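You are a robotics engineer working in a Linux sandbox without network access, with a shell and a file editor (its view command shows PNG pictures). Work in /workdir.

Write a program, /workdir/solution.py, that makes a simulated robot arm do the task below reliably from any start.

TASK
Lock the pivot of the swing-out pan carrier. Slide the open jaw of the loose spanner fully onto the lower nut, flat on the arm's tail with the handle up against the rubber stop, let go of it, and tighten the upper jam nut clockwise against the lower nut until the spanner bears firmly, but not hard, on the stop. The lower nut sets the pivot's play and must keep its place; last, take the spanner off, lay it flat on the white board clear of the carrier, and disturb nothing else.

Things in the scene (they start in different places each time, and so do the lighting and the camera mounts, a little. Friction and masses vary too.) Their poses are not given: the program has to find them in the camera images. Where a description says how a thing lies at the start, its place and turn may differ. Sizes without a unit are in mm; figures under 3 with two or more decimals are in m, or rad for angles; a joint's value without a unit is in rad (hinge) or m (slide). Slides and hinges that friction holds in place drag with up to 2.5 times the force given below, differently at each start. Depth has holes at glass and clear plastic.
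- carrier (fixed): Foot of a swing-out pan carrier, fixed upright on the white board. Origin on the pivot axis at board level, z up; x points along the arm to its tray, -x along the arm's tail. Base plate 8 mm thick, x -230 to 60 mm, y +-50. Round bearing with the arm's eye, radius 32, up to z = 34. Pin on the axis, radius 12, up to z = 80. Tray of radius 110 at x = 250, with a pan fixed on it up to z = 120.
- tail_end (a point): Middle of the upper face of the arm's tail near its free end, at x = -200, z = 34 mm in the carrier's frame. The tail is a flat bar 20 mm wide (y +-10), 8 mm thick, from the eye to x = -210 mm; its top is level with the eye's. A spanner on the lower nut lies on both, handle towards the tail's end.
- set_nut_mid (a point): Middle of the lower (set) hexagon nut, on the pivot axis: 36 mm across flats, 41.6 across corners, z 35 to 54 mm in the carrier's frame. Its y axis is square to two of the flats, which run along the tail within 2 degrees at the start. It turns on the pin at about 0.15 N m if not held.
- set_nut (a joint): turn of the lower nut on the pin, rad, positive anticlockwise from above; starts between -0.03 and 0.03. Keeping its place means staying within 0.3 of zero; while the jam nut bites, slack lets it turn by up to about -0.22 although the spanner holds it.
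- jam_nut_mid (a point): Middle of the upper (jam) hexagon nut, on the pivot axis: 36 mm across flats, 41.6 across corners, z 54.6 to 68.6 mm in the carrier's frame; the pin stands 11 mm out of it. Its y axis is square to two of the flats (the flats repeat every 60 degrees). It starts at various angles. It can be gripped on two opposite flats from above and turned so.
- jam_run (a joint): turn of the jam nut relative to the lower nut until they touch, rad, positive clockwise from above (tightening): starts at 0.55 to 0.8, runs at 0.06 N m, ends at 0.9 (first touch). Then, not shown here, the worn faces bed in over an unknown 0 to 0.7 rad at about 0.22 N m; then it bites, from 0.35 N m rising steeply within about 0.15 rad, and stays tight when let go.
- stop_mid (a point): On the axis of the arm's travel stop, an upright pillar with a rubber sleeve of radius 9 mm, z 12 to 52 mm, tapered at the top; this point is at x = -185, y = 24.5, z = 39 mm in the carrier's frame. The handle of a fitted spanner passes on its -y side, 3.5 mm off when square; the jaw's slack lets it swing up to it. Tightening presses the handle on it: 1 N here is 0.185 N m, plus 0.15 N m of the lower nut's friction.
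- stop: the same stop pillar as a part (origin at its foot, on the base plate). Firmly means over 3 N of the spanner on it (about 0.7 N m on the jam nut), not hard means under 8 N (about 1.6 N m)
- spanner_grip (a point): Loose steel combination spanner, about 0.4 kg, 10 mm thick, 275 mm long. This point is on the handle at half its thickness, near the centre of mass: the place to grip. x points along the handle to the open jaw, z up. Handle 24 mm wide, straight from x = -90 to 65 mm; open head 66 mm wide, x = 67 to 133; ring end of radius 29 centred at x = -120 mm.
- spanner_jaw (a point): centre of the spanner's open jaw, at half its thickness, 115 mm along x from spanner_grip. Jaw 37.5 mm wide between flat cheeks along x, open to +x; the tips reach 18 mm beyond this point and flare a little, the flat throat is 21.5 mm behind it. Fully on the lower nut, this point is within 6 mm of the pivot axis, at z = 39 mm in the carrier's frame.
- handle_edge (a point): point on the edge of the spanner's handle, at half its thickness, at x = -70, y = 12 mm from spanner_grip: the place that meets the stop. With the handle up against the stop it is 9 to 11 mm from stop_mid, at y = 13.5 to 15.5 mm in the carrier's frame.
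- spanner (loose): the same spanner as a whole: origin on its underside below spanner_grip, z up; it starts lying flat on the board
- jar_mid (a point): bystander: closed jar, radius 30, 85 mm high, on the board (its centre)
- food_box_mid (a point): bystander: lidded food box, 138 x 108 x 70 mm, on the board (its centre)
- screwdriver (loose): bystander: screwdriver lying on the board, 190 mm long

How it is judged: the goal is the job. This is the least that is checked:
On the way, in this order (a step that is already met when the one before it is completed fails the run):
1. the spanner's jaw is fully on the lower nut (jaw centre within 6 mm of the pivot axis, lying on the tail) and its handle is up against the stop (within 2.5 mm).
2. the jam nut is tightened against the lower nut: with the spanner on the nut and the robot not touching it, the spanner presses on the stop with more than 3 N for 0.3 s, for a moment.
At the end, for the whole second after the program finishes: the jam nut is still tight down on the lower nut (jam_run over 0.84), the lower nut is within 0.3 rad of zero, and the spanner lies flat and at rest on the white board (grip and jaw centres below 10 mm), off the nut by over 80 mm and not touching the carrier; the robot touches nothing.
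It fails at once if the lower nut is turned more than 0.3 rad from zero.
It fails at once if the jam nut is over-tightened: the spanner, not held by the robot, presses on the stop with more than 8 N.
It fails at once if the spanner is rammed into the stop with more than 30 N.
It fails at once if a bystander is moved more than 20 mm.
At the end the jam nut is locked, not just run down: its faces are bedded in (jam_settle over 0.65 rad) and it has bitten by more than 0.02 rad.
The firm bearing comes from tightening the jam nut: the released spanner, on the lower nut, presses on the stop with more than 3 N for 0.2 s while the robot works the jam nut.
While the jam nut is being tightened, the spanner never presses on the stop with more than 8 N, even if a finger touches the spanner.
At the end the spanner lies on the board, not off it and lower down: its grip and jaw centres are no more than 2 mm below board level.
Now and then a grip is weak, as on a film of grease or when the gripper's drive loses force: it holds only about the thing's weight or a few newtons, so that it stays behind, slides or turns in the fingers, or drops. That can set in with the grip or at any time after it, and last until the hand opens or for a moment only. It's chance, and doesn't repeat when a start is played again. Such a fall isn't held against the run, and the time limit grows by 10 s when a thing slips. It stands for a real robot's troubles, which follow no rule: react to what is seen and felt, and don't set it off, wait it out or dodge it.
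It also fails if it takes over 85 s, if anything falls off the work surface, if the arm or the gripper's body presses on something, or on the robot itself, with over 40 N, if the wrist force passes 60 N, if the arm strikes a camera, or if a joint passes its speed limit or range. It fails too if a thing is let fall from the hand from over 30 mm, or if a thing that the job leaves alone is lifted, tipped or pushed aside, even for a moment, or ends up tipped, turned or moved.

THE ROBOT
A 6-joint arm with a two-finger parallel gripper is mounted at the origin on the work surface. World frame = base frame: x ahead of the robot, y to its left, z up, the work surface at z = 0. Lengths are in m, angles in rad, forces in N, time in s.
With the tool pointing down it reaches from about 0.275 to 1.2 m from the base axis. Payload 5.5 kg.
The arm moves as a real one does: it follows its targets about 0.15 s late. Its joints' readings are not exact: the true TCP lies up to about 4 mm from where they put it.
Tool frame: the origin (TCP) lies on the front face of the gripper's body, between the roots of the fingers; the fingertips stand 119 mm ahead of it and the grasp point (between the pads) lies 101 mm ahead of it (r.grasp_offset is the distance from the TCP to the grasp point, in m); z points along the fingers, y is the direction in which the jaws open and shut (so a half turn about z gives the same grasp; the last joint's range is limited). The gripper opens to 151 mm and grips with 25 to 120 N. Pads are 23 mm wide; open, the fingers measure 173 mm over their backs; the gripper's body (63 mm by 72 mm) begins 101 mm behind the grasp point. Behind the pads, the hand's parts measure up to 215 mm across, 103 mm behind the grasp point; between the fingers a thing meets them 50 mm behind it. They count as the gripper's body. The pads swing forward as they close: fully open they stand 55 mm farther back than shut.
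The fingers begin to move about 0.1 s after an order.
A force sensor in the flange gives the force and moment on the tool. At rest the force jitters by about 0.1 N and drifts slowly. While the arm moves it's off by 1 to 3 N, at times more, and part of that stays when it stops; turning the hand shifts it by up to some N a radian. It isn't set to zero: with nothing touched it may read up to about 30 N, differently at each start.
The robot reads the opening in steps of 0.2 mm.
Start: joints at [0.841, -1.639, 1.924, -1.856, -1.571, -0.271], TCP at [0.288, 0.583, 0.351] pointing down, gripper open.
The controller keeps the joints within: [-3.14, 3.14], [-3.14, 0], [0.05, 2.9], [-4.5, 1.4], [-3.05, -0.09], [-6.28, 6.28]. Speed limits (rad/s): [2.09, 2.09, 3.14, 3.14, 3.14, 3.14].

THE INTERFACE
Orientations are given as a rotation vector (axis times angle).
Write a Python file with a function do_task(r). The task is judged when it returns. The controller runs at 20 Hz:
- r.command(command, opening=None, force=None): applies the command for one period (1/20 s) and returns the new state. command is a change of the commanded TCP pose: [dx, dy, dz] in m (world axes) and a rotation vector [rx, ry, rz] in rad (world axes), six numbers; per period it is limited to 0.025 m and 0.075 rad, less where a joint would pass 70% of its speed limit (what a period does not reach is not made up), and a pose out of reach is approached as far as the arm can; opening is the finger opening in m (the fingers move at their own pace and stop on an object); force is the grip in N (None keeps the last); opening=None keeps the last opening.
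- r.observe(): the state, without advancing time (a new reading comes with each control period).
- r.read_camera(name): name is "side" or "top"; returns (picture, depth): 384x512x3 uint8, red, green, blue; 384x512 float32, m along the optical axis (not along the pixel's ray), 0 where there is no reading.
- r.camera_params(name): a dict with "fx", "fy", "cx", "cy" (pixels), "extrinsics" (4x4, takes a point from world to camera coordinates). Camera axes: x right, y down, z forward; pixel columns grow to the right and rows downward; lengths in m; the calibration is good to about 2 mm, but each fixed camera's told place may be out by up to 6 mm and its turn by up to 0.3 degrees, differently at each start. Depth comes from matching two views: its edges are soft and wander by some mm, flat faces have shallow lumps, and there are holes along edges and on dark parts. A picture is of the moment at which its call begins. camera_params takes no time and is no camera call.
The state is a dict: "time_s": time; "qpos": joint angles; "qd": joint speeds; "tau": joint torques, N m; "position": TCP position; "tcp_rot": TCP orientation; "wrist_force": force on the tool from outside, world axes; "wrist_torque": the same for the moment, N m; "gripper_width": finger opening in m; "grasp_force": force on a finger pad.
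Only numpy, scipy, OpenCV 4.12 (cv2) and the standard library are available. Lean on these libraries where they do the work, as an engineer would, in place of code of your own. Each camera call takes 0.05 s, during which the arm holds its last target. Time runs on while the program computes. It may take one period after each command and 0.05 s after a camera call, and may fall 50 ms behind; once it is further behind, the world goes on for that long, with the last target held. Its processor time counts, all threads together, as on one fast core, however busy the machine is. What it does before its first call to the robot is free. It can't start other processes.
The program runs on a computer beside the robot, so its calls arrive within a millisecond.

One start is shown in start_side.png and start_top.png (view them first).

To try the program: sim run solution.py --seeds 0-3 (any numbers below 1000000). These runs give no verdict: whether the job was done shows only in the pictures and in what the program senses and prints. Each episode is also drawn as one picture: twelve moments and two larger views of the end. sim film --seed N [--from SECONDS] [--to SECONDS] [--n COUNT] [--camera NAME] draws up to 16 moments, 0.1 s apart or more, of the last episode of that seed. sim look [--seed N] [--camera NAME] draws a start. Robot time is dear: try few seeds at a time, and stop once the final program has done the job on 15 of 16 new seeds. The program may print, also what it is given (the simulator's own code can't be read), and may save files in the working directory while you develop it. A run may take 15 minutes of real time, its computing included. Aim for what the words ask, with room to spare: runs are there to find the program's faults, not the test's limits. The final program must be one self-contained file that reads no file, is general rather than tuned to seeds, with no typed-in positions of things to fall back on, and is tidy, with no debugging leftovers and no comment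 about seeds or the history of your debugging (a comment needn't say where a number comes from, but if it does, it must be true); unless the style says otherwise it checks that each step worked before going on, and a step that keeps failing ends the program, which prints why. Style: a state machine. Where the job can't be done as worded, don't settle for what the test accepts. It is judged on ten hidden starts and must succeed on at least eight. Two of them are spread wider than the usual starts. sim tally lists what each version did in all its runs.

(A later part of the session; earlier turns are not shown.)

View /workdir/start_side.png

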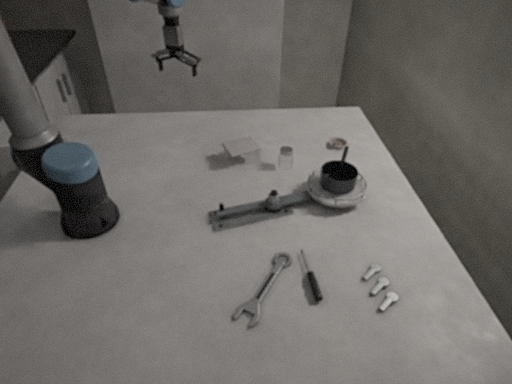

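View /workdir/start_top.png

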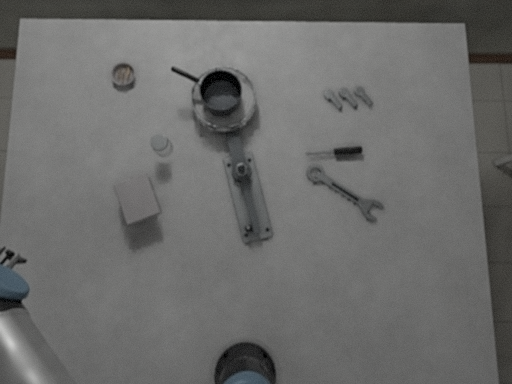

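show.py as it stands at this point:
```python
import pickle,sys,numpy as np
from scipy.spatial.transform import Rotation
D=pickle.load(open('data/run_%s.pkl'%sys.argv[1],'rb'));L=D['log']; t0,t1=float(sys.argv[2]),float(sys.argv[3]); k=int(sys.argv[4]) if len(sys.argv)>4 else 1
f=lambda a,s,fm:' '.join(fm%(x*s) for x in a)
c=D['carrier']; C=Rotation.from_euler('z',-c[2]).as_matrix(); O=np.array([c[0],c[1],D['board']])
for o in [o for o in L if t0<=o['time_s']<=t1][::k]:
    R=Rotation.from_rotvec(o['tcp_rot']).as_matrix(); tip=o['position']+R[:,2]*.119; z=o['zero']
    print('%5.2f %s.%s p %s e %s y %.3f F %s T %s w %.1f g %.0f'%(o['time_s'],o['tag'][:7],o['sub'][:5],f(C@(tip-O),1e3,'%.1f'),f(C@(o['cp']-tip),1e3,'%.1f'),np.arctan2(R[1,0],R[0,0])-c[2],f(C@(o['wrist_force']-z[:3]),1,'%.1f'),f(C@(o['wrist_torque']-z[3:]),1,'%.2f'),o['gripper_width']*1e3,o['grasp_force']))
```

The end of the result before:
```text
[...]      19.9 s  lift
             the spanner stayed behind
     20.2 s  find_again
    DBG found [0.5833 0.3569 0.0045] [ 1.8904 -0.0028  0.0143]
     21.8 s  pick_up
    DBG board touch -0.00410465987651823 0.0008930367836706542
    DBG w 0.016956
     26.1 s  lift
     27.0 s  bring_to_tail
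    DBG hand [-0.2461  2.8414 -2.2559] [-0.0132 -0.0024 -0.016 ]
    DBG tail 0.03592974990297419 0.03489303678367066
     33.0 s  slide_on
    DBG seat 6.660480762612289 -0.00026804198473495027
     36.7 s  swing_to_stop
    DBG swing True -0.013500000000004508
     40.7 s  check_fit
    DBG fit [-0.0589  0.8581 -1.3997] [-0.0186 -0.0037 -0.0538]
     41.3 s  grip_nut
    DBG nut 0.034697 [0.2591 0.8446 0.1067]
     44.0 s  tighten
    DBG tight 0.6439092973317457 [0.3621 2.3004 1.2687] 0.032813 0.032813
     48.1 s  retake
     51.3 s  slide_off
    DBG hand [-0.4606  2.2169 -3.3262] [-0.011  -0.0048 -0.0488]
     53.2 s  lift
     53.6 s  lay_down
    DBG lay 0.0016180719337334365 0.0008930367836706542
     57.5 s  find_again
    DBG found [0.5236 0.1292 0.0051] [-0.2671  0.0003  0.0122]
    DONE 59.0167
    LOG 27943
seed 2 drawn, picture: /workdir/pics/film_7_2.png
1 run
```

```bash
cd /workdir; python3 show.py 27943 19.1 20.5 1; echo; python3 show.py 27943 25.4 27.2 1; echo; python3 show.py 27943 31.5 40.2 2
```

```bash
cd /workdir; python3 show.py 27943 43 53.6 2
```

View /workdir/pics/film_7_2.png

```text
19.12 pick_up.move_ p -147.2 375.9 -3.6 e -0.1 -0.0 1.4 y -0.995 F -0.3 0.3 0.2 T -0.00 -0.01 -0.00 w 48.0 g 0
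19.17 pick_up.move_ p -147.4 375.8 -3.3 e 0.1 0.1 2.8 y -0.995 F -0.6 0.2 0.0 T -0.00 -0.00 -0.00 w 48.0 g 0
19.22 pick_up.move_ p -147.3 375.8 -2.5 e 0.0 0.1 3.3 y -0.995 F -0.4 0.1 -0.5 T -0.00 0.00 -0.00 w 48.0 g 0
19.27 pick_up.step p -147.3 375.8 -1.4 e 0.0 0.0 2.2 y -0.995 F -0.4 -0.1 0.1 T -0.01 -0.01 -0.00 w 48.0 g 0
19.32 pick_up.wait p -147.3 375.9 -0.4 e -0.1 -0.0 1.3 y -0.995 F -0.1 0.4 0.2 T 0.01 -0.01 -0.01 w 48.0 g 0
19.37 pick_up.wait p -147.2 375.9 0.2 e -0.1 -0.1 0.6 y -0.995 F -0.1 0.0 -0.3 T 0.01 -0.02 -0.00 w 41.6 g 0
19.42 pick_up.wait p -147.2 375.9 0.6 e -0.1 -0.0 0.3 y -0.995 F -0.2 0.2 -0.7 T 0.01 -0.02 -0.00 w 33.8 g 0
19.47 pick_up.wait p -147.2 375.9 0.7 e -0.1 -0.0 0.1 y -0.995 F 0.0 0.2 -0.3 T -0.00 -0.01 0.00 w 25.7 g 0
19.52 pick_up.wait p -147.0 376.1 1.1 e -0.3 -0.2 -0.2 y -0.995 F -0.6 -0.0 0.6 T -0.03 0.31 -0.00 w 22.1 g 27
19.57 pick_up.wait p -147.0 376.0 1.1 e -0.3 -0.2 -0.2 y -0.995 F 0.2 0.9 0.4 T 0.23 -0.27 0.00 w 22.1 g 27
19.62 pick_up.squee p -146.3 376.5 1.9 e -1.0 -0.6 -1.0 y -0.995 F -1.5 0.1 7.6 T 0.19 0.44 0.01 w 17.0 g 87
19.67 pick_up.squee p -146.4 376.5 1.8 e -0.9 -0.6 -0.9 y -0.995 F -0.6 0.2 10.8 T 0.11 0.12 0.01 w 17.0 g 87
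19.72 pick_up.squee p -146.3 376.5 1.9 e -1.0 -0.6 -1.0 y -0.995 F -0.1 0.4 10.3 T 0.20 -0.07 0.03 w 17.0 g 87
19.77 pick_up.squee p -146.5 376.4 1.7 e -0.9 -0.5 -0.9 y -0.995 F -0.4 0.0 1.4 T -0.01 -0.01 0.00 w 22.3 g 24
19.82 pick_up.squee p -146.8 376.2 1.4 e -0.5 -0.3 -0.5 y -0.995 F 0.8 0.8 2.6 T 0.32 -0.49 0.01 w 22.3 g 24
19.87 pick_up.squee p -146.8 376.1 1.3 e -0.5 -0.3 -0.5 y -0.996 F 0.6 1.2 2.9 T 0.33 -0.48 0.01 w 22.3 g 24
19.92 lift.move p -146.8 376.1 1.3 e -0.5 -0.3 0.7 y -0.995 F 0.7 0.9 1.9 T 0.33 -0.47 0.01 w 22.3 g 24
19.97 lift.move p -147.1 376.0 1.5 e -0.2 -0.1 3.4 y -0.995 F 0.2 0.6 -2.6 T 0.13 -0.21 -0.00 w 22.0 g 28
20.02 lift.move p -147.4 375.8 2.2 e 0.1 0.1 6.2 y -0.995 F -0.4 -0.0 -3.3 T 0.06 -0.10 0.00 w 21.8 g 30
20.07 lift.move p -147.6 375.7 4.0 e 0.3 0.1 7.9 y -0.995 F 0.0 0.2 -2.9 T 0.07 -0.11 0.01 w 21.7 g 30
20.12 lift.move p -147.6 375.7 6.5 e 0.3 0.2 8.8 y -0.995 F -0.1 0.2 -2.9 T 0.01 -0.02 0.01 w 21.2 g 30
20.17 lift.move p -147.6 375.7 9.5 e 0.3 0.2 9.4 y -0.995 F -0.4 -0.3 -0.2 T 0.02 -0.02 -0.01 w 18.4 g 1
20.22 lift.move p -147.4 375.8 12.9 e 0.1 0.1 8.9 y -0.995 F -0.3 0.3 -0.9 T 0.00 -0.03 -0.00 w 5.5 g 0
20.27 find_ag.let_g p -147.3 375.9 16.1 e -0.0 0.0 5.7 y -0.995 F -0.4 0.5 -0.5 T -0.00 -0.01 -0.00 w 0.2 g 0
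20.32 find_ag.let_g p -147.2 376.0 18.6 e -0.1 -0.1 3.2 y -0.995 F -0.2 0.1 0.5 T 0.01 -0.02 -0.00 w 0.0 g 0
20.37 find_ag.let_g p -147.1 376.0 20.1 e -0.2 -0.1 1.6 y -0.995 F -0.6 -0.1 -0.3 T 0.01 -0.02 -0.00 w 6.3 g 0
20.42 find_ag.let_g p -147.2 376.0 21.0 e -0.2 -0.1 0.8 y -0.995 F -0.5 -0.1 -0.4 T -0.00 -0.01 0.00 w 14.3 g 0
20.47 find_ag.let_g p -147.2 375.9 21.4 e -0.2 -0.1 0.4 y -0.995 F -0.4 0.2 -0.7 T 0.01 -0.01 0.01 w 22.3 g 0

25.42 pick_up.move_ p -147.9 376.6 -3.3 e 0.1 0.0 2.8 y -1.004 F 0.1 -0.1 -0.9 T -0.00 -0.01 0.01 w 48.0 g 0
25.47 pick_up.move_ p -147.9 376.5 -2.4 e 0.1 0.1 3.3 y -1.004 F -0.5 0.1 -0.7 T 0.01 -0.01 0.00 w 48.0 g 0
25.52 pick_up.step p -147.8 376.5 -1.4 e 0.0 0.0 2.3 y -1.004 F -0.1 -0.1 -0.5 T 0.00 -0.01 0.01 w 48.0 g 0
25.57 pick_up.wait p -147.8 376.6 -0.4 e -0.0 -0.0 1.3 y -1.004 F -0.0 0.2 0.2 T 0.01 -0.01 0.00 w 48.0 g 0
25.62 pick_up.wait p -147.7 376.6 0.2 e -0.1 -0.1 0.6 y -1.004 F 0.0 -0.2 -0.8 T 0.02 -0.02 0.01 w 41.6 g 0
25.67 pick_up.wait p -147.7 376.6 0.6 e -0.1 -0.0 0.3 y -1.004 F 0.2 0.1 -0.6 T 0.01 -0.02 0.01 w 33.8 g 0
25.72 pick_up.wait p -147.7 376.6 0.7 e -0.1 -0.1 0.1 y -1.004 F 0.2 -0.1 -0.6 T 0.01 -0.01 0.01 w 25.7 g 0
25.77 pick_up.wait p -147.5 376.8 1.1 e -0.3 -0.2 -0.3 y -1.004 F -0.9 -0.6 -0.7 T -0.22 0.52 -0.06 w 22.1 g 27
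25.82 pick_up.wait p -147.6 376.7 1.1 e -0.2 -0.1 -0.2 y -1.004 F 0.8 0.5 0.1 T 0.18 -0.20 -0.05 w 22.1 g 27
25.87 pick_up.squee p -146.9 377.2 1.9 e -0.9 -0.6 -1.0 y -1.004 F -0.6 0.1 7.3 T 0.14 0.48 0.03 w 17.0 g 87
25.92 pick_up.squee p -146.9 377.1 1.8 e -0.9 -0.6 -0.9 y -1.004 F -0.1 0.1 10.2 T 0.07 0.16 0.03 w 17.0 g 87
25.97 pick_up.squee p -146.9 377.1 1.8 e -0.9 -0.6 -0.9 y -1.004 F -0.5 0.2 10.1 T 0.09 0.13 0.03 w 17.0 g 87
26.02 pick_up.squee p -146.9 377.2 1.8 e -0.9 -0.6 -1.0 y -1.004 F -0.2 0.1 10.3 T 0.10 0.12 0.03 w 17.0 g 87
26.07 pick_up.squee p -146.9 377.1 1.8 e -0.9 -0.6 -1.0 y -1.004 F -0.1 0.4 10.1 T 0.10 0.12 0.04 w 17.0 g 87
26.12 pick_up.squee p -146.9 377.1 1.8 e -0.9 -0.6 -1.0 y -1.004 F -0.2 0.2 10.1 T 0.10 0.11 0.03 w 17.0 g 87
26.17 lift.move p -146.9 377.2 1.9 e -0.9 -0.6 0.1 y -1.004 F 0.8 0.7 7.6 T 0.32 -0.16 0.03 w 17.0 g 87
26.22 lift.move p -147.1 377.0 2.0 e -0.7 -0.4 2.9 y -1.004 F 1.0 0.8 -1.0 T 0.27 -0.39 0.02 w 17.0 g 86
26.27 lift.move p -147.8 376.5 2.3 e 0.0 0.0 6.0 y -1.004 F -0.7 -0.4 -6.2 T -0.01 0.08 0.01 w 17.0 g 85
26.32 lift.move p -148.2 376.3 3.9 e 0.4 0.2 8.0 y -1.004 F -0.3 -0.2 -5.9 T 0.01 0.04 0.01 w 17.0 g 85
26.37 lift.move p -148.3 376.3 6.4 e 0.4 0.3 9.0 y -1.005 F -0.1 0.0 -5.9 T 0.04 0.01 0.01 w 17.0 g 85
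26.42 lift.move p -148.2 376.3 9.4 e 0.4 0.2 9.5 y -1.004 F 0.2 0.6 -4.9 T 0.04 -0.01 0.01 w 17.0 g 85
26.47 lift.move p -148.2 376.3 12.6 e 0.4 0.3 9.2 y -1.004 F 0.2 0.0 -4.7 T 0.05 -0.01 0.01 w 17.0 g 85
26.52 lift.move p -148.1 376.4 15.8 e 0.3 0.2 7.1 y -1.004 F 0.1 0.0 -4.6 T 0.04 0.00 0.01 w 17.0 g 85
26.57 lift.move p -148.0 376.4 18.6 e 0.2 0.1 6.7 y -1.004 F 0.3 -0.8 -4.8 T 0.06 -0.03 0.01 w 17.0 g 85
26.62 lift.move p -148.0 376.4 21.0 e 0.2 0.2 10.7 y -1.004 F 0.5 -0.1 -5.7 T 0.06 -0.03 0.01 w 17.0 g 85
26.67 lift.move p -148.3 376.3 24.2 e 0.5 0.3 16.0 y -1.004 F 0.5 0.0 -6.1 T 0.03 0.01 0.01 w 17.0 g 85
26.72 lift.move p -148.4 376.2 29.1 e 0.6 0.4 19.5 y -1.004 F -0.0 0.0 -6.4 T 0.04 0.02 0.01 w 17.0 g 85
26.77 lift.move p -148.3 376.2 35.5 e 0.5 0.4 21.6 y -1.005 F 0.2 -0.2 -5.0 T 0.04 0.00 0.01 w 17.0 g 85
26.82 lift.move p -148.2 376.3 42.9 e 0.4 0.3 22.6 y -1.005 F -0.2 -0.2 -4.5 T 0.04 -0.01 0.00 w 17.0 g 85
26.87 lift.move p -148.1 376.4 50.8 e 0.3 0.2 23.1 y -1.004 F 0.0 -0.1 -5.8 T 0.05 -0.01 0.01 w 17.0 g 85
26.92 lift.move p -148.0 376.4 59.0 e 0.2 0.1 21.4 y -1.004 F -0.7 -0.1 -5.0 T 0.03 -0.00 0.00 w 17.0 g 85
26.97 lift.move p -147.9 376.5 66.8 e 0.1 0.1 16.1 y -1.004 F -0.4 -0.7 -4.2 T 0.03 0.01 0.01 w 17.0 g 85
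27.02 lift.move p -147.7 376.6 73.2 e -0.1 -0.1 9.7 y -1.004 F -0.3 0.2 -3.7 T 0.04 -0.02 0.01 w 17.0 g 85
27.07 bring_t.trave p -147.6 376.7 77.6 e -0.2 -0.1 7.3 y -1.004 F -0.0 0.8 -3.7 T 0.06 -0.04 0.01 w 17.0 g 85
27.12 bring_t.trave p -147.7 376.6 80.6 e -0.1 -0.1 9.0 y -1.004 F -0.2 0.2 -5.3 T 0.05 -0.03 0.00 w 17.0 g 85
27.17 bring_t.trave p -148.0 376.5 83.4 e 0.2 0.1 11.0 y -1.004 F 0.4 -0.2 -5.4 T 0.02 0.02 0.01 w 17.0 g 85

31.52 bring_t.move p -152.4 -1.2 53.1 e 0.3 -0.0 -3.4 y 3.150 F 0.3 0.0 0.1 T -0.01 -0.00 -0.00 w 17.0 g 85
31.62 bring_t.move p -152.4 -1.2 50.5 e 0.3 -0.0 -3.6 y 3.150 F -0.2 -0.2 0.2 T -0.00 0.00 -0.00 w 17.0 g 85
31.72 bring_t.move p -152.4 -1.2 47.7 e 0.3 -0.0 -3.7 y 3.150 F -0.1 0.2 0.2 T 0.00 -0.00 0.00 w 17.0 g 85
31.82 bring_t.move p -152.4 -1.2 44.8 e 0.3 -0.1 -3.6 y 3.150 F 0.5 -0.1 0.2 T -0.01 -0.00 -0.01 w 17.0 g 85
31.92 bring_t.move p -152.4 -1.2 42.1 e 0.3 -0.1 -3.1 y 3.150 F -0.1 0.1 -0.2 T -0.00 -0.01 0.01 w 17.0 g 85
32.02 bring_t.move p -152.4 -1.1 39.7 e 0.4 -0.1 -1.6 y 3.150 F -0.7 0.0 -0.1 T -0.00 -0.00 -0.00 w 17.0 g 85
32.12 bring_t.lower p -152.5 -1.2 38.4 e 0.4 -0.1 -0.3 y 3.150 F -0.5 -0.0 -0.5 T -0.01 0.00 -0.00 w 17.0 g 85
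32.22 bring_t.lower p -152.4 -1.2 38.0 e 0.4 -0.0 0.1 y 3.150 F -0.1 0.1 -0.1 T -0.01 -0.00 0.00 w 17.0 g 85
32.32 bring_t.lower p -152.4 -1.1 37.9 e 0.4 -0.1 0.2 y 3.150 F -0.2 0.3 -0.2 T -0.00 0.00 0.00 w 17.0 g 85
32.42 bring_t.lower p -152.4 -1.2 37.8 e 0.3 -0.1 -0.2 y 3.150 F 0.1 0.1 0.3 T -0.00 -0.01 -0.00 w 17.0 g 85
32.52 bring_t.lower p -152.4 -1.1 37.5 e 0.3 -0.1 -0.4 y 3.150 F -0.1 0.0 0.2 T 0.00 -0.00 -0.01 w 17.0 g 85
32.62 bring_t.lower p -152.4 -1.2 37.0 e 0.3 -0.1 -0.4 y 3.150 F -0.2 -0.2 0.3 T -0.00 -0.00 0.00 w 17.0 g 85
32.72 bring_t.lower p -152.4 -1.1 36.5 e 0.3 -0.1 -0.4 y 3.150 F -0.2 -0.1 0.2 T 0.00 -0.01 -0.00 w 17.0 g 85
32.82 bring_t.lower p -152.3 -1.2 36.1 e 0.2 -0.0 -0.5 y 3.150 F -1.8 -0.1 7.1 T 0.13 0.71 0.00 w 17.0 g 86
32.92 bring_t.lower p -152.2 -1.2 36.2 e 0.1 -0.0 0.2 y 3.150 F -0.4 -0.3 1.3 T -0.00 -0.07 -0.00 w 17.0 g 85
33.02 bring_t.move_ p -152.3 -1.2 36.4 e 0.3 -0.1 1.2 y 3.150 F -0.4 -0.1 0.1 T 0.00 -0.00 -0.00 w 17.0 g 85
33.12 slide_o.tare p -152.4 -1.2 36.9 e 0.3 -0.0 0.7 y 3.150 F -0.2 -0.1 -0.0 T -0.00 -0.01 -0.00 w 17.0 g 85
33.22 slide_o.tare p -152.4 -1.2 37.2 e 0.3 -0.1 0.4 y 3.150 F -0.4 -0.1 -0.0 T -0.00 -0.00 -0.00 w 17.0 g 85
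33.32 slide_o.tare p -152.4 -1.2 37.4 e 0.3 -0.0 0.3 y 3.150 F -0.4 0.1 -0.2 T -0.00 -0.00 -0.00 w 17.0 g 85
33.42 slide_o.tare p -152.4 -1.2 37.4 e 0.3 -0.1 0.3 y 3.150 F 0.0 -0.3 0.1 T -0.00 -0.00 -0.00 w 17.0 g 85
33.52 slide_o.tare p -152.4 -1.2 37.4 e 0.4 -0.1 0.3 y 3.150 F -0.0 -0.1 0.1 T -0.00 -0.01 0.00 w 17.0 g 85
33.62 slide_o.tare p -152.5 -1.2 37.3 e 0.4 -0.1 0.3 y 3.150 F -0.4 -0.1 0.1 T -0.00 0.00 -0.00 w 17.0 g 85
33.72 slide_o.step p -152.4 -1.2 37.4 e 0.9 -0.0 0.2 y 3.150 F -0.1 0.0 0.0 T -0.00 0.03 0.00 w 17.0 g 85
33.82 slide_o.step p -151.9 -1.2 37.4 e 1.7 -0.0 0.3 y 3.150 F -0.0 -0.0 -0.3 T -0.00 0.02 0.01 w 17.0 g 85
33.92 slide_o.step p -151.0 -1.1 37.3 e 1.9 -0.0 0.3 y 3.150 F -0.2 -0.4 -0.4 T -0.00 0.00 0.00 w 17.0 g 85
34.02 slide_o.step p -149.8 -1.2 37.4 e 1.9 -0.0 0.2 y 3.150 F 0.2 -0.4 -0.0 T -0.01 0.00 -0.00 w 17.0 g 85
34.12 slide_o.step p -148.7 -1.1 37.4 e 2.0 -0.0 0.3 y 3.150 F 0.2 0.1 0.0 T -0.01 -0.00 -0.00 w 17.0 g 85
34.22 slide_o.step p -147.5 -1.1 37.4 e 2.0 -0.0 0.3 y 3.150 F 0.3 0.3 -0.4 T -0.00 0.00 0.01 w 17.0 g 85
34.32 slide_o.step p -146.3 -1.1 37.4 e 2.0 -0.0 0.3 y 3.150 F 0.3 0.1 -0.1 T -0.01 -0.01 -0.00 w 17.0 g 85
34.42 slide_o.step p -145.1 -1.1 37.4 e 2.0 -0.0 0.3 y 3.150 F -0.5 0.3 -0.3 T -0.01 0.00 0.00 w 17.0 g 85
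34.52 slide_o.step p -143.9 -1.1 37.4 e 2.0 -0.0 0.2 y 3.150 F 0.5 0.1 -0.4 T -0.00 -0.00 0.00 w 17.0 g 85
34.62 slide_o.step p -142.7 -1.1 37.3 e 2.0 -0.1 0.3 y 3.150 F -0.2 0.1 -0.4 T -0.02 -0.01 0.00 w 17.0 g 85
34.72 slide_o.step p -141.5 -1.1 37.4 e 2.0 -0.0 0.3 y 3.150 F -0.1 -0.2 -0.6 T -0.01 -0.00 0.00 w 17.0 g 85
34.82 slide_o.step p -140.3 -1.1 37.3 e 2.0 -0.0 0.3 y 3.150 F -0.0 -0.2 -0.4 T -0.01 -0.01 0.01 w 17.0 g 85
34.92 slide_o.step p -139.1 -1.1 37.4 e 2.0 -0.0 0.2 y 3.150 F -0.3 -0.1 -0.4 T -0.01 -0.00 0.01 w 17.0 g 85
35.02 slide_o.step p -137.9 -1.1 37.4 e 2.0 -0.0 0.2 y 3.150 F -0.5 -0.2 -0.6 T -0.00 -0.01 0.01 w 17.0 g 85
35.12 slide_o.step p -136.7 -1.1 37.4 e 2.0 -0.0 0.3 y 3.150 F -0.4 -0.2 -0.2 T -0.01 -0.00 0.00 w 17.0 g 85
35.22 slide_o.step p -135.5 -1.1 37.4 e 2.4 -0.0 0.3 y 3.150 F 0.3 -0.3 -0.0 T -0.00 0.01 0.01 w 17.0 g 85
35.32 slide_o.step p -133.9 -1.0 37.4 e 2.9 -0.0 0.3 y 3.150 F 0.2 0.1 -0.1 T -0.00 0.02 0.00 w 17.0 g 85
35.42 slide_o.step p -132.1 -1.0 37.4 e 3.1 -0.1 0.3 y 3.150 F -0.5 -0.1 -0.3 T -0.00 0.01 0.00 w 17.0 g 85
35.52 slide_o.step p -130.2 -1.0 37.4 e 3.1 -0.0 0.3 y 3.150 F -0.2 -0.1 -0.1 T -0.01 -0.00 0.01 w 17.0 g 85
35.62 slide_o.step p -128.2 -1.0 37.4 e 3.1 -0.0 0.3 y 3.150 F 0.2 0.2 -0.7 T -0.01 -0.00 0.01 w 17.0 g 85
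35.72 slide_o.step p -126.2 -1.0 37.4 e 3.1 -0.0 0.3 y 3.150 F 0.3 -0.1 -0.5 T -0.01 -0.00 -0.00 w 17.0 g 85
35.82 slide_o.step p -124.2 -1.0 37.4 e 3.1 -0.0 0.2 y 3.150 F 0.2 0.0 0.0 T -0.00 -0.00 0.01 w 17.0 g 85
35.92 slide_o.step p -122.2 -0.9 37.4 e 3.1 -0.0 0.3 y 3.150 F 0.1 0.3 -0.4 T -0.00 -0.01 0.00 w 17.0 g 85
36.02 slide_o.step p -120.3 -0.9 37.4 e 2.4 -0.0 0.3 y 3.150 F 0.2 0.3 -0.1 T -0.00 -0.03 0.01 w 17.0 g 85
36.12 slide_o.step p -118.8 -0.9 37.4 e 2.1 -0.0 0.3 y 3.150 F -0.3 0.4 -0.1 T -0.00 -0.02 0.01 w 17.0 g 85
36.22 slide_o.step p -117.5 -0.9 37.4 e 2.0 -0.0 0.3 y 3.150 F 0.0 0.2 -0.4 T -0.01 0.00 0.00 w 17.0 g 85
36.32 slide_o.step p -116.3 -0.9 37.4 e 2.0 -0.0 0.3 y 3.150 F -0.3 0.4 -0.0 T -0.01 -0.01 0.01 w 17.0 g 85
36.42 slide_o.step p -115.1 -0.9 37.3 e 2.0 -0.0 0.3 y 3.150 F -0.4 -0.3 -0.1 T -0.00 -0.01 0.01 w 17.0 g 85
36.52 slide_o.step p -114.0 -0.9 37.3 e 2.1 -0.0 0.3 y 3.150 F -4.1 -0.3 0.3 T -0.05 1.46 -0.00 w 17.0 g 85
36.62 slide_o.move p -113.7 -0.8 36.9 e 0.7 -0.1 0.8 y 3.150 F -9.7 -0.5 2.7 T -0.13 3.63 -0.02 w 17.0 g 85
36.72 swing_t.wait p -114.1 -0.9 36.9 e -0.7 -0.1 0.7 y 3.150 F -1.9 -0.2 0.3 T -0.07 0.75 -0.01 w 17.0 g 85
36.82 swing_t.wait p -114.6 -0.9 37.3 e -0.2 -0.0 0.3 y 3.150 F 0.2 0.1 -0.2 T -0.01 0.01 0.00 w 17.0 g 85
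36.92 swing_t.swing p -114.9 -0.8 37.4 e 0.2 0.2 0.2 y 3.149 F 0.3 -0.1 -0.2 T -0.00 0.01 -0.00 w 17.0 g 85
37.02 swing_t.swing p -115.1 -0.7 37.4 e 0.3 0.3 0.3 y 3.148 F 0.4 -0.1 -0.1 T -0.01 0.01 -0.01 w 17.0 g 85
37.12 swing_t.swing p -115.1 -0.4 37.4 e 0.3 0.3 0.3 y 3.145 F 0.6 0.3 -0.2 T -0.01 -0.00 -0.00 w 17.0 g 85
37.22 swing_t.swing p -115.1 -0.1 37.4 e 0.3 0.3 0.3 y 3.143 F 0.5 0.2 -0.4 T -0.01 -0.00 -0.00 w 17.0 g 85
37.32 swing_t.swing p -115.1 0.1 37.4 e 0.3 0.4 0.2 y 3.141 F 0.5 0.1 -0.1 T -0.00 0.01 -0.01 w 17.0 g 85
37.42 swing_t.swing p -115.1 0.5 37.4 e 0.3 0.3 0.2 y 3.138 F 0.2 0.1 -0.4 T -0.01 -0.00 0.00 w 17.0 g 85
37.52 swing_t.swing p -115.1 0.7 37.4 e 0.3 0.4 0.3 y 3.135 F 0.5 0.2 0.1 T 0.00 0.00 -0.00 w 17.0 g 85
37.62 swing_t.swing p -115.1 1.0 37.4 e 0.3 0.3 0.2 y 3.133 F 0.6 0.1 0.4 T -0.00 0.00 -0.00 w 17.0 g 85
37.72 swing_t.swing p -115.1 1.3 37.4 e 0.3 0.4 0.3 y 3.131 F 0.4 -0.1 0.0 T -0.00 0.01 -0.00 w 17.0 g 85
37.82 swing_t.swing p -115.1 1.6 37.4 e 0.3 0.3 0.3 y 3.128 F 0.6 -0.1 0.2 T 0.00 0.01 -0.01 w 17.0 g 85
37.92 swing_t.swing p -115.1 1.8 37.4 e 0.3 0.4 0.3 y 3.126 F 0.5 -1.0 0.0 T -0.23 0.03 0.04 w 17.0 g 85
38.02 swing_t.swing p -115.1 2.0 37.4 e 0.3 0.5 0.2 y 3.123 F 0.5 -2.4 0.2 T -0.87 0.06 0.15 w 17.0 g 85
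38.12 swing_t.swing p -115.2 2.2 37.4 e 0.4 0.6 0.3 y 3.121 F 0.4 -4.1 -0.7 T -1.61 0.12 0.29 w 17.0 g 85
38.22 swing_t.swing p -115.1 2.2 37.4 e 0.3 0.3 0.2 y 3.119 F -0.0 -5.9 -0.2 T -2.11 0.17 0.38 w 17.0 g 85
38.32 swing_t.swing p -115.1 2.2 37.4 e 0.3 0.2 0.2 y 3.119 F -0.1 -4.9 -0.0 T -1.83 0.13 0.32 w 17.0 g 85
38.42 swing_t.swing p -115.1 2.1 37.4 e 0.3 0.0 0.2 y 3.120 F 0.4 -4.1 -0.3 T -1.46 0.09 0.26 w 17.0 g 85
38.52 swing_t.swing p -115.1 2.0 37.4 e 0.3 -0.1 0.3 y 3.122 F 0.3 -2.7 -0.3 T -0.96 0.06 0.17 w 17.0 g 85
38.62 swing_t.swing p -115.1 1.8 37.4 e 0.3 -0.2 0.2 y 3.124 F 0.7 -1.3 -0.2 T -0.42 0.01 0.07 w 17.0 g 85
38.72 swing_t.lower p -115.1 1.7 37.4 e 0.3 -0.2 0.3 y 3.126 F 0.4 -0.5 -0.2 T -0.01 -0.01 0.01 w 17.0 g 85
38.82 swing_t.lower p -115.1 1.6 37.4 e 0.3 -0.1 0.2 y 3.127 F 0.2 0.0 -0.0 T -0.01 0.00 -0.01 w 17.0 g 85
38.92 swing_t.lower p -115.1 1.6 37.4 e 0.3 -0.1 0.3 y 3.128 F 0.5 0.1 -0.0 T -0.01 -0.00 -0.00 w 17.0 g 85
39.02 swing_t.lower p -115.1 1.6 37.4 e 0.3 -0.1 0.3 y 3.128 F 0.5 -0.2 -0.2 T -0.00 0.00 -0.01 w 17.0 g 85
39.12 swing_t.lower p -115.1 1.6 37.4 e 0.3 -0.1 0.2 y 3.128 F 0.6 -0.2 -0.0 T -0.00 0.00 -0.01 w 17.0 g 85
39.22 swing_t.lower p -115.1 1.6 37.4 e 0.3 -0.1 0.3 y 3.128 F 0.3 -0.1 -0.1 T -0.00 -0.00 -0.00 w 17.0 g 85
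39.32 swing_t.lower p -115.1 1.6 37.4 e 0.4 -0.1 0.3 y 3.128 F 0.3 0.1 -0.0 T -0.01 0.00 0.00 w 17.0 g 85
39.42 swing_t.lower p -115.1 1.5 37.3 e 0.3 -0.0 -0.1 y 3.128 F 0.0 0.1 0.1 T 0.01 -0.00 -0.00 w 17.0 g 85
39.52 swing_t.lower p -115.1 1.6 37.1 e 0.3 -0.1 -0.2 y 3.128 F 0.0 -0.0 0.0 T -0.00 0.00 0.00 w 17.0 g 85
39.62 swing_t.lower p -115.1 1.6 36.7 e 0.4 -0.1 -0.3 y 3.128 F 0.3 -0.1 -0.0 T 0.00 -0.00 0.00 w 17.0 g 85
39.72 swing_t.lower p -115.1 1.6 36.3 e 0.3 -0.0 -0.3 y 3.128 F 0.2 -0.2 0.2 T 0.00 0.01 -0.01 w 17.0 g 85
39.82 swing_t.lower p -115.0 1.6 36.1 e 0.2 -0.0 1.0 y 3.128 F -0.8 0.4 4.7 T 0.11 0.44 0.01 w 17.0 g 86
39.92 swing_t.let_g p -115.1 1.5 36.3 e 0.3 -0.0 0.2 y 3.128 F 0.2 -0.0 0.0 T -0.00 -0.00 0.00 w 17.0 g 85
40.02 swing_t.let_g p -115.1 1.6 36.2 e 0.3 -0.1 0.2 y 3.128 F -0.3 0.1 1.3 T 0.01 0.08 0.01 w 23.4 g 11
40.12 swing_t.let_g p -114.8 1.5 36.4 e -0.0 -0.0 -0.0 y 3.128 F -0.0 -0.1 4.0 T -0.01 0.03 0.00 w 39.2 g 0
```

```text
43.02 grip_nu.close p 0.0 0.0 55.5 e -0.0 -0.0 -0.0 y 3.219 F 0.1 -0.1 -0.4 T -0.01 -0.01 0.00 w 52.0 g 0
43.12 grip_nu.close p 0.0 -0.0 55.5 e -0.0 0.0 -0.0 y 3.219 F 0.0 0.2 0.0 T 0.00 0.01 -0.00 w 46.2 g 0
43.22 grip_nu.close p -0.0 -0.0 55.4 e 0.0 0.0 0.0 y 3.219 F 0.3 0.1 -0.0 T -0.00 -0.00 0.01 w 41.8 g 0
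43.32 grip_nu.close p 0.0 -0.0 55.5 e -0.0 0.0 -0.1 y 3.219 F 0.2 -0.2 0.3 T -0.00 0.00 0.00 w 39.4 g 0
43.42 grip_nu.close p 0.0 0.0 55.5 e -0.0 -0.0 -0.0 y 3.219 F -0.0 0.0 -0.0 T 0.00 0.00 -0.00 w 37.1 g 0
43.52 grip_nu.close p 0.1 0.0 55.6 e -0.1 -0.0 -0.2 y 3.219 F -2.4 0.1 3.8 T 0.07 0.80 0.11 w 35.2 g 18
43.62 grip_nu.close p 0.1 0.0 55.7 e -0.1 -0.0 -0.2 y 3.220 F -2.1 0.1 4.9 T 0.05 0.89 0.11 w 34.7 g 26
43.72 grip_nu.squee p 0.3 -0.0 56.0 e -0.3 0.0 -0.5 y 3.219 F -6.2 0.4 11.6 T 0.13 2.50 0.09 w 32.8 g 61
43.82 grip_nu.squee p 0.2 0.0 55.9 e -0.2 -0.0 -0.5 y 3.220 F -5.5 0.3 11.3 T 0.08 2.14 0.09 w 32.8 g 61
43.92 grip_nu.squee p 0.2 0.0 55.9 e -0.2 0.0 -0.5 y 3.220 F -5.4 0.2 10.7 T 0.08 2.13 0.09 w 32.8 g 61
44.02 tighten.step p 0.2 0.0 55.9 e -0.2 0.0 -0.5 y 3.219 F -4.9 0.0 11.0 T 0.09 2.13 0.11 w 32.8 g 61
44.12 tighten.step p 0.2 -0.0 55.9 e -0.2 0.0 -0.5 y 3.205 F -4.8 -0.1 10.8 T 0.08 2.13 0.11 w 32.8 g 61
44.22 tighten.step p 0.2 0.0 55.9 e -0.2 -0.0 -0.5 y 3.177 F -5.5 -0.1 10.6 T 0.07 2.14 0.11 w 32.8 g 61
44.32 tighten.step p 0.2 -0.0 55.9 e -0.2 0.0 -0.5 y 3.144 F -5.2 0.2 11.0 T 0.07 2.15 0.11 w 32.8 g 61
44.42 tighten.step p 0.2 -0.0 55.9 e -0.2 0.0 -0.5 y 3.110 F -5.4 0.5 10.7 T 0.07 2.16 0.11 w 32.8 g 61
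44.52 tighten.step p 0.2 0.0 55.9 e -0.2 0.0 -0.5 y 3.075 F -5.3 -0.3 10.8 T 0.06 2.17 0.18 w 32.8 g 61
44.62 tighten.step p 0.2 0.0 55.9 e -0.2 -0.0 -0.5 y 3.040 F -4.9 0.4 10.9 T 0.06 2.18 0.18 w 32.8 g 61
44.72 tighten.step p 0.2 -0.0 55.9 e -0.2 0.0 -0.5 y 3.005 F -4.2 0.4 10.7 T 0.05 2.20 0.17 w 32.8 g 61
44.82 tighten.step p 0.2 0.0 55.9 e -0.2 0.0 -0.5 y 2.970 F -5.0 0.2 11.0 T 0.04 2.20 0.21 w 32.8 g 61
44.92 tighten.step p 0.2 0.0 55.9 e -0.2 -0.0 -0.5 y 2.935 F -4.9 -0.2 11.1 T 0.04 2.22 0.21 w 32.8 g 61
45.02 tighten.step p 0.2 0.0 55.9 e -0.2 0.0 -0.5 y 2.900 F -5.3 -0.1 10.7 T 0.03 2.23 0.21 w 32.8 g 61
45.12 tighten.step p 0.2 -0.0 55.9 e -0.2 0.0 -0.5 y 2.865 F -4.7 0.6 11.0 T 0.03 2.25 0.21 w 32.8 g 61
45.22 tighten.step p 0.2 0.0 55.9 e -0.2 0.0 -0.5 y 2.830 F -5.1 -0.1 10.9 T 0.03 2.25 0.21 w 32.8 g 61
45.32 tighten.step p 0.2 -0.0 55.9 e -0.2 0.0 -0.5 y 2.795 F -4.7 0.3 10.7 T -0.00 2.27 0.37 w 32.8 g 61
45.42 tighten.step p 0.2 -0.0 55.9 e -0.2 0.0 -0.5 y 2.761 F -4.5 -0.1 10.8 T -0.04 2.27 0.51 w 32.8 g 61
45.52 tighten.step p 0.2 -0.0 55.9 e -0.2 0.0 -0.5 y 2.730 F -4.3 -0.1 10.5 T -0.06 2.29 0.64 w 32.8 g 61
45.62 tighten.step p 0.2 -0.0 55.9 e -0.2 0.0 -0.5 y 2.703 F -4.1 -0.8 10.9 T -0.09 2.30 0.75 w 32.8 g 61
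45.72 tighten.step p 0.2 -0.0 56.0 e -0.2 0.0 -0.5 y 2.680 F -4.0 -0.5 11.1 T -0.12 2.30 0.84 w 32.8 g 61
45.82 tighten.step p 0.2 -0.0 55.9 e -0.2 0.0 -0.5 y 2.661 F -4.3 -0.2 11.0 T -0.14 2.28 0.92 w 32.8 g 61
45.92 tighten.step p 0.2 -0.0 56.0 e -0.2 0.0 -0.5 y 2.645 F -4.4 -0.5 10.5 T -0.15 2.32 1.00 w 32.8 g 61
46.02 tighten.step p 0.2 -0.0 55.9 e -0.2 0.0 -0.5 y 2.632 F -4.2 -0.7 10.8 T -0.17 2.33 1.05 w 32.8 g 61
46.12 tighten.step p 0.2 -0.0 55.9 e -0.2 0.0 -0.5 y 2.622 F -4.2 -0.7 10.9 T -0.18 2.32 1.10 w 32.8 g 61
46.22 tighten.step p 0.2 -0.0 55.9 e -0.2 0.0 -0.5 y 2.613 F -4.0 -0.7 10.9 T -0.19 2.35 1.12 w 32.8 g 61
46.32 tighten.step p 0.2 0.0 55.9 e -0.2 0.0 -0.5 y 2.606 F -3.9 -0.7 10.4 T -0.19 2.30 1.15 w 32.8 g 61
46.42 tighten.step p 0.2 -0.0 55.9 e -0.2 0.0 -0.5 y 2.600 F -4.4 -0.7 10.8 T -0.19 2.36 1.15 w 32.8 g 61
46.52 tighten.step p 0.2 -0.0 55.9 e -0.2 0.0 -0.5 y 2.596 F -4.3 -0.8 10.8 T -0.20 2.35 1.19 w 32.8 g 61
46.62 tighten.step p 0.2 0.0 55.9 e -0.2 0.0 -0.5 y 2.591 F -4.0 -0.8 10.5 T -0.20 2.35 1.21 w 32.8 g 61
46.72 tighten.step p 0.2 -0.0 55.9 e -0.2 0.0 -0.5 y 2.588 F -4.1 -0.9 10.5 T -0.20 2.30 1.20 w 32.8 g 61
46.82 tighten.step p 0.2 0.0 55.9 e -0.2 0.0 -0.5 y 2.585 F -4.1 -0.6 10.5 T -0.21 2.30 1.23 w 32.8 g 61
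46.92 tighten.step p 0.2 0.0 55.9 e -0.2 0.0 -0.5 y 2.582 F -3.8 -0.6 10.6 T -0.22 2.30 1.25 w 32.8 g 61
47.02 tighten.step p 0.2 -0.0 55.9 e -0.2 0.0 -0.5 y 2.580 F -3.7 -0.9 10.6 T -0.21 2.31 1.26 w 32.8 g 61
47.12 tighten.step p 0.2 -0.0 55.9 e -0.2 0.0 -0.5 y 2.579 F -4.0 -0.6 10.7 T -0.22 2.32 1.26 w 32.8 g 61
47.22 tighten.step p 0.2 -0.0 55.9 e -0.2 0.0 -0.5 y 2.578 F -4.0 -0.9 10.6 T -0.22 2.32 1.27 w 32.8 g 61
47.32 tighten.step p 0.2 -0.0 55.9 e -0.2 0.0 -0.5 y 2.577 F -4.0 -0.8 10.7 T -0.21 2.32 1.28 w 32.8 g 61
47.42 tighten.step p 0.2 0.0 56.0 e -0.2 0.0 -0.5 y 2.577 F -3.7 -0.6 10.6 T -0.21 2.32 1.23 w 32.8 g 61
47.52 tighten.step p 0.2 0.0 55.9 e -0.2 -0.0 -0.5 y 2.583 F -4.4 -1.1 10.8 T -0.17 2.32 0.92 w 32.8 g 61
47.62 tighten.step p 0.2 -0.0 55.9 e -0.2 0.0 -0.5 y 2.594 F -4.1 -0.7 10.6 T -0.11 2.32 0.68 w 32.8 g 61
47.72 tighten.step p 0.2 -0.0 55.9 e -0.2 0.0 -0.5 y 2.608 F -4.1 -0.4 11.1 T -0.08 2.31 0.53 w 32.8 g 61
47.82 tighten.step p 0.2 0.0 55.9 e -0.2 0.0 -0.5 y 2.623 F -4.5 -0.8 11.2 T -0.05 2.31 0.46 w 32.8 g 61
47.92 tighten.set_o p 0.2 -0.0 55.9 e -0.2 0.0 -0.5 y 2.635 F -4.1 0.1 11.1 T -0.04 2.31 0.38 w 32.8 g 61
48.02 tighten.set_o p -0.0 -0.0 55.5 e 0.0 0.0 -0.1 y 2.641 F 1.6 -0.2 0.0 T 0.02 0.08 -0.02 w 47.1 g 0
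48.12 retake.step p 0.0 0.0 55.5 e -0.0 -0.0 -0.0 y 2.642 F 1.6 0.1 -0.2 T 0.02 0.08 -0.03 w 52.0 g 0
48.22 retake.trave p -0.2 0.0 56.1 e 0.2 0.0 8.6 y 2.643 F 1.4 -0.0 -1.9 T 0.02 0.07 -0.02 w 48.2 g 0
48.32 retake.trave p -0.4 0.0 62.8 e 0.4 -0.0 18.0 y 2.643 F 0.8 0.1 -2.1 T 0.01 0.10 -0.02 w 48.0 g 0
48.42 retake.trave p -0.1 0.0 75.7 e 0.1 0.0 21.1 y 2.643 F 1.8 0.3 -1.0 T 0.01 0.08 -0.03 w 48.0 g 0
48.52 retake.trave p 0.2 0.0 90.6 e -0.2 0.0 15.5 y 2.643 F 1.6 -0.2 0.3 T 0.01 0.09 -0.02 w 48.0 g 0
48.62 retake.trave p -0.2 -0.1 101.1 e -9.8 0.2 4.9 y 2.647 F 2.8 0.2 -0.2 T -0.01 -0.19 -0.03 w 48.0 g 0
48.72 retake.trave p -8.5 -0.0 104.8 e -24.6 0.5 1.2 y 2.682 F 3.9 1.1 -0.1 T 0.00 -0.26 -0.03 w 48.0 g 0
48.82 retake.trave p -26.5 0.2 105.9 e -31.0 0.5 0.1 y 2.756 F 2.3 -0.0 -1.2 T 0.00 -0.06 -0.02 w 48.0 g 0
48.92 retake.trave p -49.0 0.6 106.3 e -32.9 0.5 -0.3 y 2.850 F 1.5 1.0 -0.9 T 0.00 0.02 -0.02 w 48.0 g 0
49.02 retake.trave p -72.8 0.9 106.5 e -32.1 0.5 -0.4 y 2.950 F 1.2 0.5 0.6 T -0.01 0.08 -0.01 w 48.0 g 0
49.12 retake.trave p -95.0 1.3 106.4 e -20.0 0.3 -0.4 y 3.043 F -0.8 1.7 -0.4 T 0.00 0.36 -0.00 w 48.0 g 0
49.22 retake.move p -108.3 1.5 105.6 e -6.7 0.0 -8.3 y 3.099 F -1.6 0.5 1.5 T 0.01 0.34 -0.00 w 48.0 g 0
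49.32 retake.move p -112.6 1.5 98.9 e -2.4 0.0 -19.4 y 3.119 F -0.2 0.6 1.2 T -0.00 0.11 -0.00 w 48.0 g 0
49.42 retake.move p -113.9 1.5 84.9 e -1.1 0.0 -23.4 y 3.125 F 0.8 0.8 0.7 T -0.00 0.05 -0.01 w 48.0 g 0
49.52 retake.move p -114.4 1.5 68.0 e -0.6 0.1 -24.2 y 3.127 F 1.0 -0.1 0.1 T -0.00 0.02 0.00 w 48.0 g 0
49.62 retake.move p -114.7 1.5 51.1 e -0.3 0.0 -16.0 y 3.128 F 0.7 0.4 -1.4 T -0.00 -0.00 0.00 w 48.0 g 0
49.72 retake.tare p -115.2 1.5 40.3 e 0.3 0.0 -5.2 y 3.128 F 0.9 0.7 -1.6 T -0.00 0.04 0.00 w 48.0 g 0
49.82 retake.tare p -115.3 1.6 36.5 e 0.3 -0.0 -1.4 y 3.128 F 0.3 0.3 -0.6 T -0.01 0.01 -0.00 w 48.0 g 0
49.92 retake.tare p -115.1 1.6 35.5 e 0.1 -0.0 -0.4 y 3.128 F 0.5 0.4 -0.1 T -0.01 0.01 0.00 w 48.0 g 0
50.02 retake.tare p -115.0 1.5 35.2 e 0.0 0.0 -0.1 y 3.128 F 0.1 0.1 0.2 T -0.01 0.02 -0.01 w 48.0 g 0
50.12 retake.close p -114.9 1.5 35.2 e -0.0 0.0 -0.1 y 3.128 F -0.1 -0.0 -0.1 T 0.01 0.00 -0.00 w 48.0 g 0
50.22 retake.close p -115.0 1.6 35.1 e 0.0 -0.0 -0.0 y 3.128 F -0.0 0.2 -0.2 T -0.00 0.00 -0.00 w 45.2 g 0
50.32 retake.close p -115.0 1.6 35.1 e -0.0 0.0 -0.0 y 3.128 F 0.0 0.2 -0.2 T 0.00 -0.00 0.01 w 39.2 g 0
50.42 retake.close p -115.0 1.6 35.1 e 0.0 -0.0 -0.0 y 3.128 F -0.3 0.0 -0.1 T -0.00 0.00 0.00 w 33.1 g 0
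50.52 retake.close p -115.0 1.6 35.1 e -0.0 -0.0 -0.0 y 3.128 F -0.0 -0.2 -0.0 T 0.01 0.00 0.00 w 28.9 g 0
50.62 retake.close p -115.0 1.6 35.1 e -0.0 -0.0 -0.0 y 3.128 F -0.5 0.2 0.0 T 0.00 -0.00 -0.00 w 26.5 g 0
50.72 retake.close p -115.0 1.6 35.1 e -0.0 -0.0 -0.0 y 3.128 F -0.1 0.9 0.6 T 0.36 0.13 0.00 w 24.0 g 0
50.82 retake.close p -114.8 1.6 35.4 e -0.2 -0.0 -0.3 y 3.128 F -3.5 1.0 6.9 T 0.43 1.35 0.02 w 22.5 g 24
50.92 retake.close p -114.8 1.6 35.4 e -0.2 -0.0 -0.3 y 3.128 F -3.5 1.0 7.5 T 0.38 1.34 0.01 w 22.3 g 24
51.02 retake.squee p -114.7 1.6 35.5 e -0.3 -0.0 -0.4 y 3.128 F -6.8 1.2 14.1 T 0.45 2.60 0.01 w 18.8 g 68
51.12 retake.squee p -114.6 1.7 35.6 e -0.4 -0.0 -0.5 y 3.128 F -6.1 1.2 14.8 T 0.44 2.33 -0.00 w 17.4 g 83
51.22 retake.squee p -114.5 1.6 35.7 e -0.5 -0.0 -0.6 y 3.128 F -6.2 1.5 14.5 T 0.47 2.35 0.01 w 17.4 g 83
51.32 slide_o.move p -114.5 1.6 35.7 e -0.4 -0.0 -0.1 y 3.128 F -5.3 1.4 13.4 T 0.46 2.08 0.01 w 17.4 g 83
51.42 slide_o.step p -114.6 1.7 35.9 e -1.9 0.0 0.2 y 3.128 F 3.7 0.5 -3.3 T 0.32 -1.40 0.02 w 17.1 g 84
51.52 slide_o.step p -115.7 1.6 36.1 e -3.8 0.1 -0.0 y 3.128 F 3.5 1.0 -4.1 T 0.25 -1.34 0.04 w 17.1 g 84
51.62 slide_o.step p -118.6 1.7 36.0 e -3.9 0.1 0.1 y 3.128 F 1.0 0.1 -3.6 T 0.07 -0.39 0.08 w 17.1 g 84
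51.72 slide_o.step p -121.6 1.8 35.9 e -3.9 0.0 0.2 y 3.128 F 0.9 -0.6 -3.9 T -0.02 -0.27 0.07 w 17.1 g 84
51.82 slide_o.step p -124.6 1.9 35.9 e -3.9 0.0 0.2 y 3.128 F 0.6 0.4 -4.1 T -0.06 -0.27 0.07 w 17.1 g 84
51.92 slide_o.step p -127.5 1.9 35.9 e -3.9 0.0 0.2 y 3.128 F 0.5 0.2 -3.6 T -0.06 -0.27 0.07 w 17.1 g 84
52.02 slide_o.step p -130.6 1.9 35.9 e -3.9 0.0 0.2 y 3.128 F 1.3 0.0 -3.6 T -0.04 -0.27 0.07 w 17.1 g 84
52.12 slide_o.step p -133.6 1.9 35.9 e -3.9 0.1 0.2 y 3.128 F 1.7 -0.4 -3.4 T -0.21 -0.22 0.02 w 17.1 g 84
52.22 slide_o.step p -136.6 2.0 35.9 e -3.9 0.0 0.2 y 3.128 F 0.8 -0.0 -3.7 T -0.18 -0.20 0.01 w 17.1 g 84
52.32 slide_o.step p -139.6 2.0 35.9 e -3.9 0.0 0.2 y 3.128 F 0.5 -0.6 -4.0 T -0.14 -0.19 0.01 w 17.1 g 84
52.42 slide_o.step p -142.6 2.0 35.9 e -3.9 0.0 0.2 y 3.128 F 0.4 -0.4 -3.9 T -0.10 -0.17 0.01 w 17.1 g 84
52.52 slide_o.step p -145.6 2.1 35.9 e -3.9 0.0 0.2 y 3.128 F 0.8 -0.2 -3.5 T -0.07 -0.14 -0.01 w 17.1 g 84
52.62 slide_o.step p -148.6 2.1 35.9 e -3.9 0.0 0.2 y 3.128 F 0.7 -0.2 -3.4 T -0.06 -0.13 -0.01 w 17.1 g 84
52.72 slide_o.move p -151.5 2.1 35.9 e -2.5 -1.0 0.2 y 3.128 F -0.1 -0.2 -3.4 T 0.03 -0.08 -0.00 w 17.1 g 84
52.82 slide_o.look_ p -153.4 1.4 35.9 e -0.6 -1.3 0.2 y 3.128 F 0.2 -0.3 -3.0 T 0.06 -0.06 -0.00 w 17.1 g 84
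52.92 slide_o.look_ p -154.0 0.6 36.0 e -0.0 -0.5 0.1 y 3.128 F 0.4 0.2 -3.4 T 0.06 -0.08 0.00 w 17.1 g 84
53.22 lift.move p -154.2 0.2 36.0 e 0.2 -0.1 1.2 y 3.128 F 0.4 0.0 -4.1 T -0.01 -0.10 -0.00 w 17.1 g 84
53.32 lift.move p -154.5 0.2 37.1 e 0.5 -0.1 6.5 y 3.128 F -0.1 -0.1 -5.4 T -0.00 -0.03 0.00 w 17.1 g 84
53.42 lift.move p -154.5 0.2 41.6 e 0.5 -0.0 9.0 y 3.128 F 0.5 0.7 -5.0 T -0.01 -0.03 -0.00 w 17.1 g 84
53.52 lift.move p -154.4 0.2 47.9 e 0.4 -0.0 9.1 y 3.128 F -0.1 0.0 -5.3 T -0.01 -0.03 -0.00 w 17.1 g 84
```

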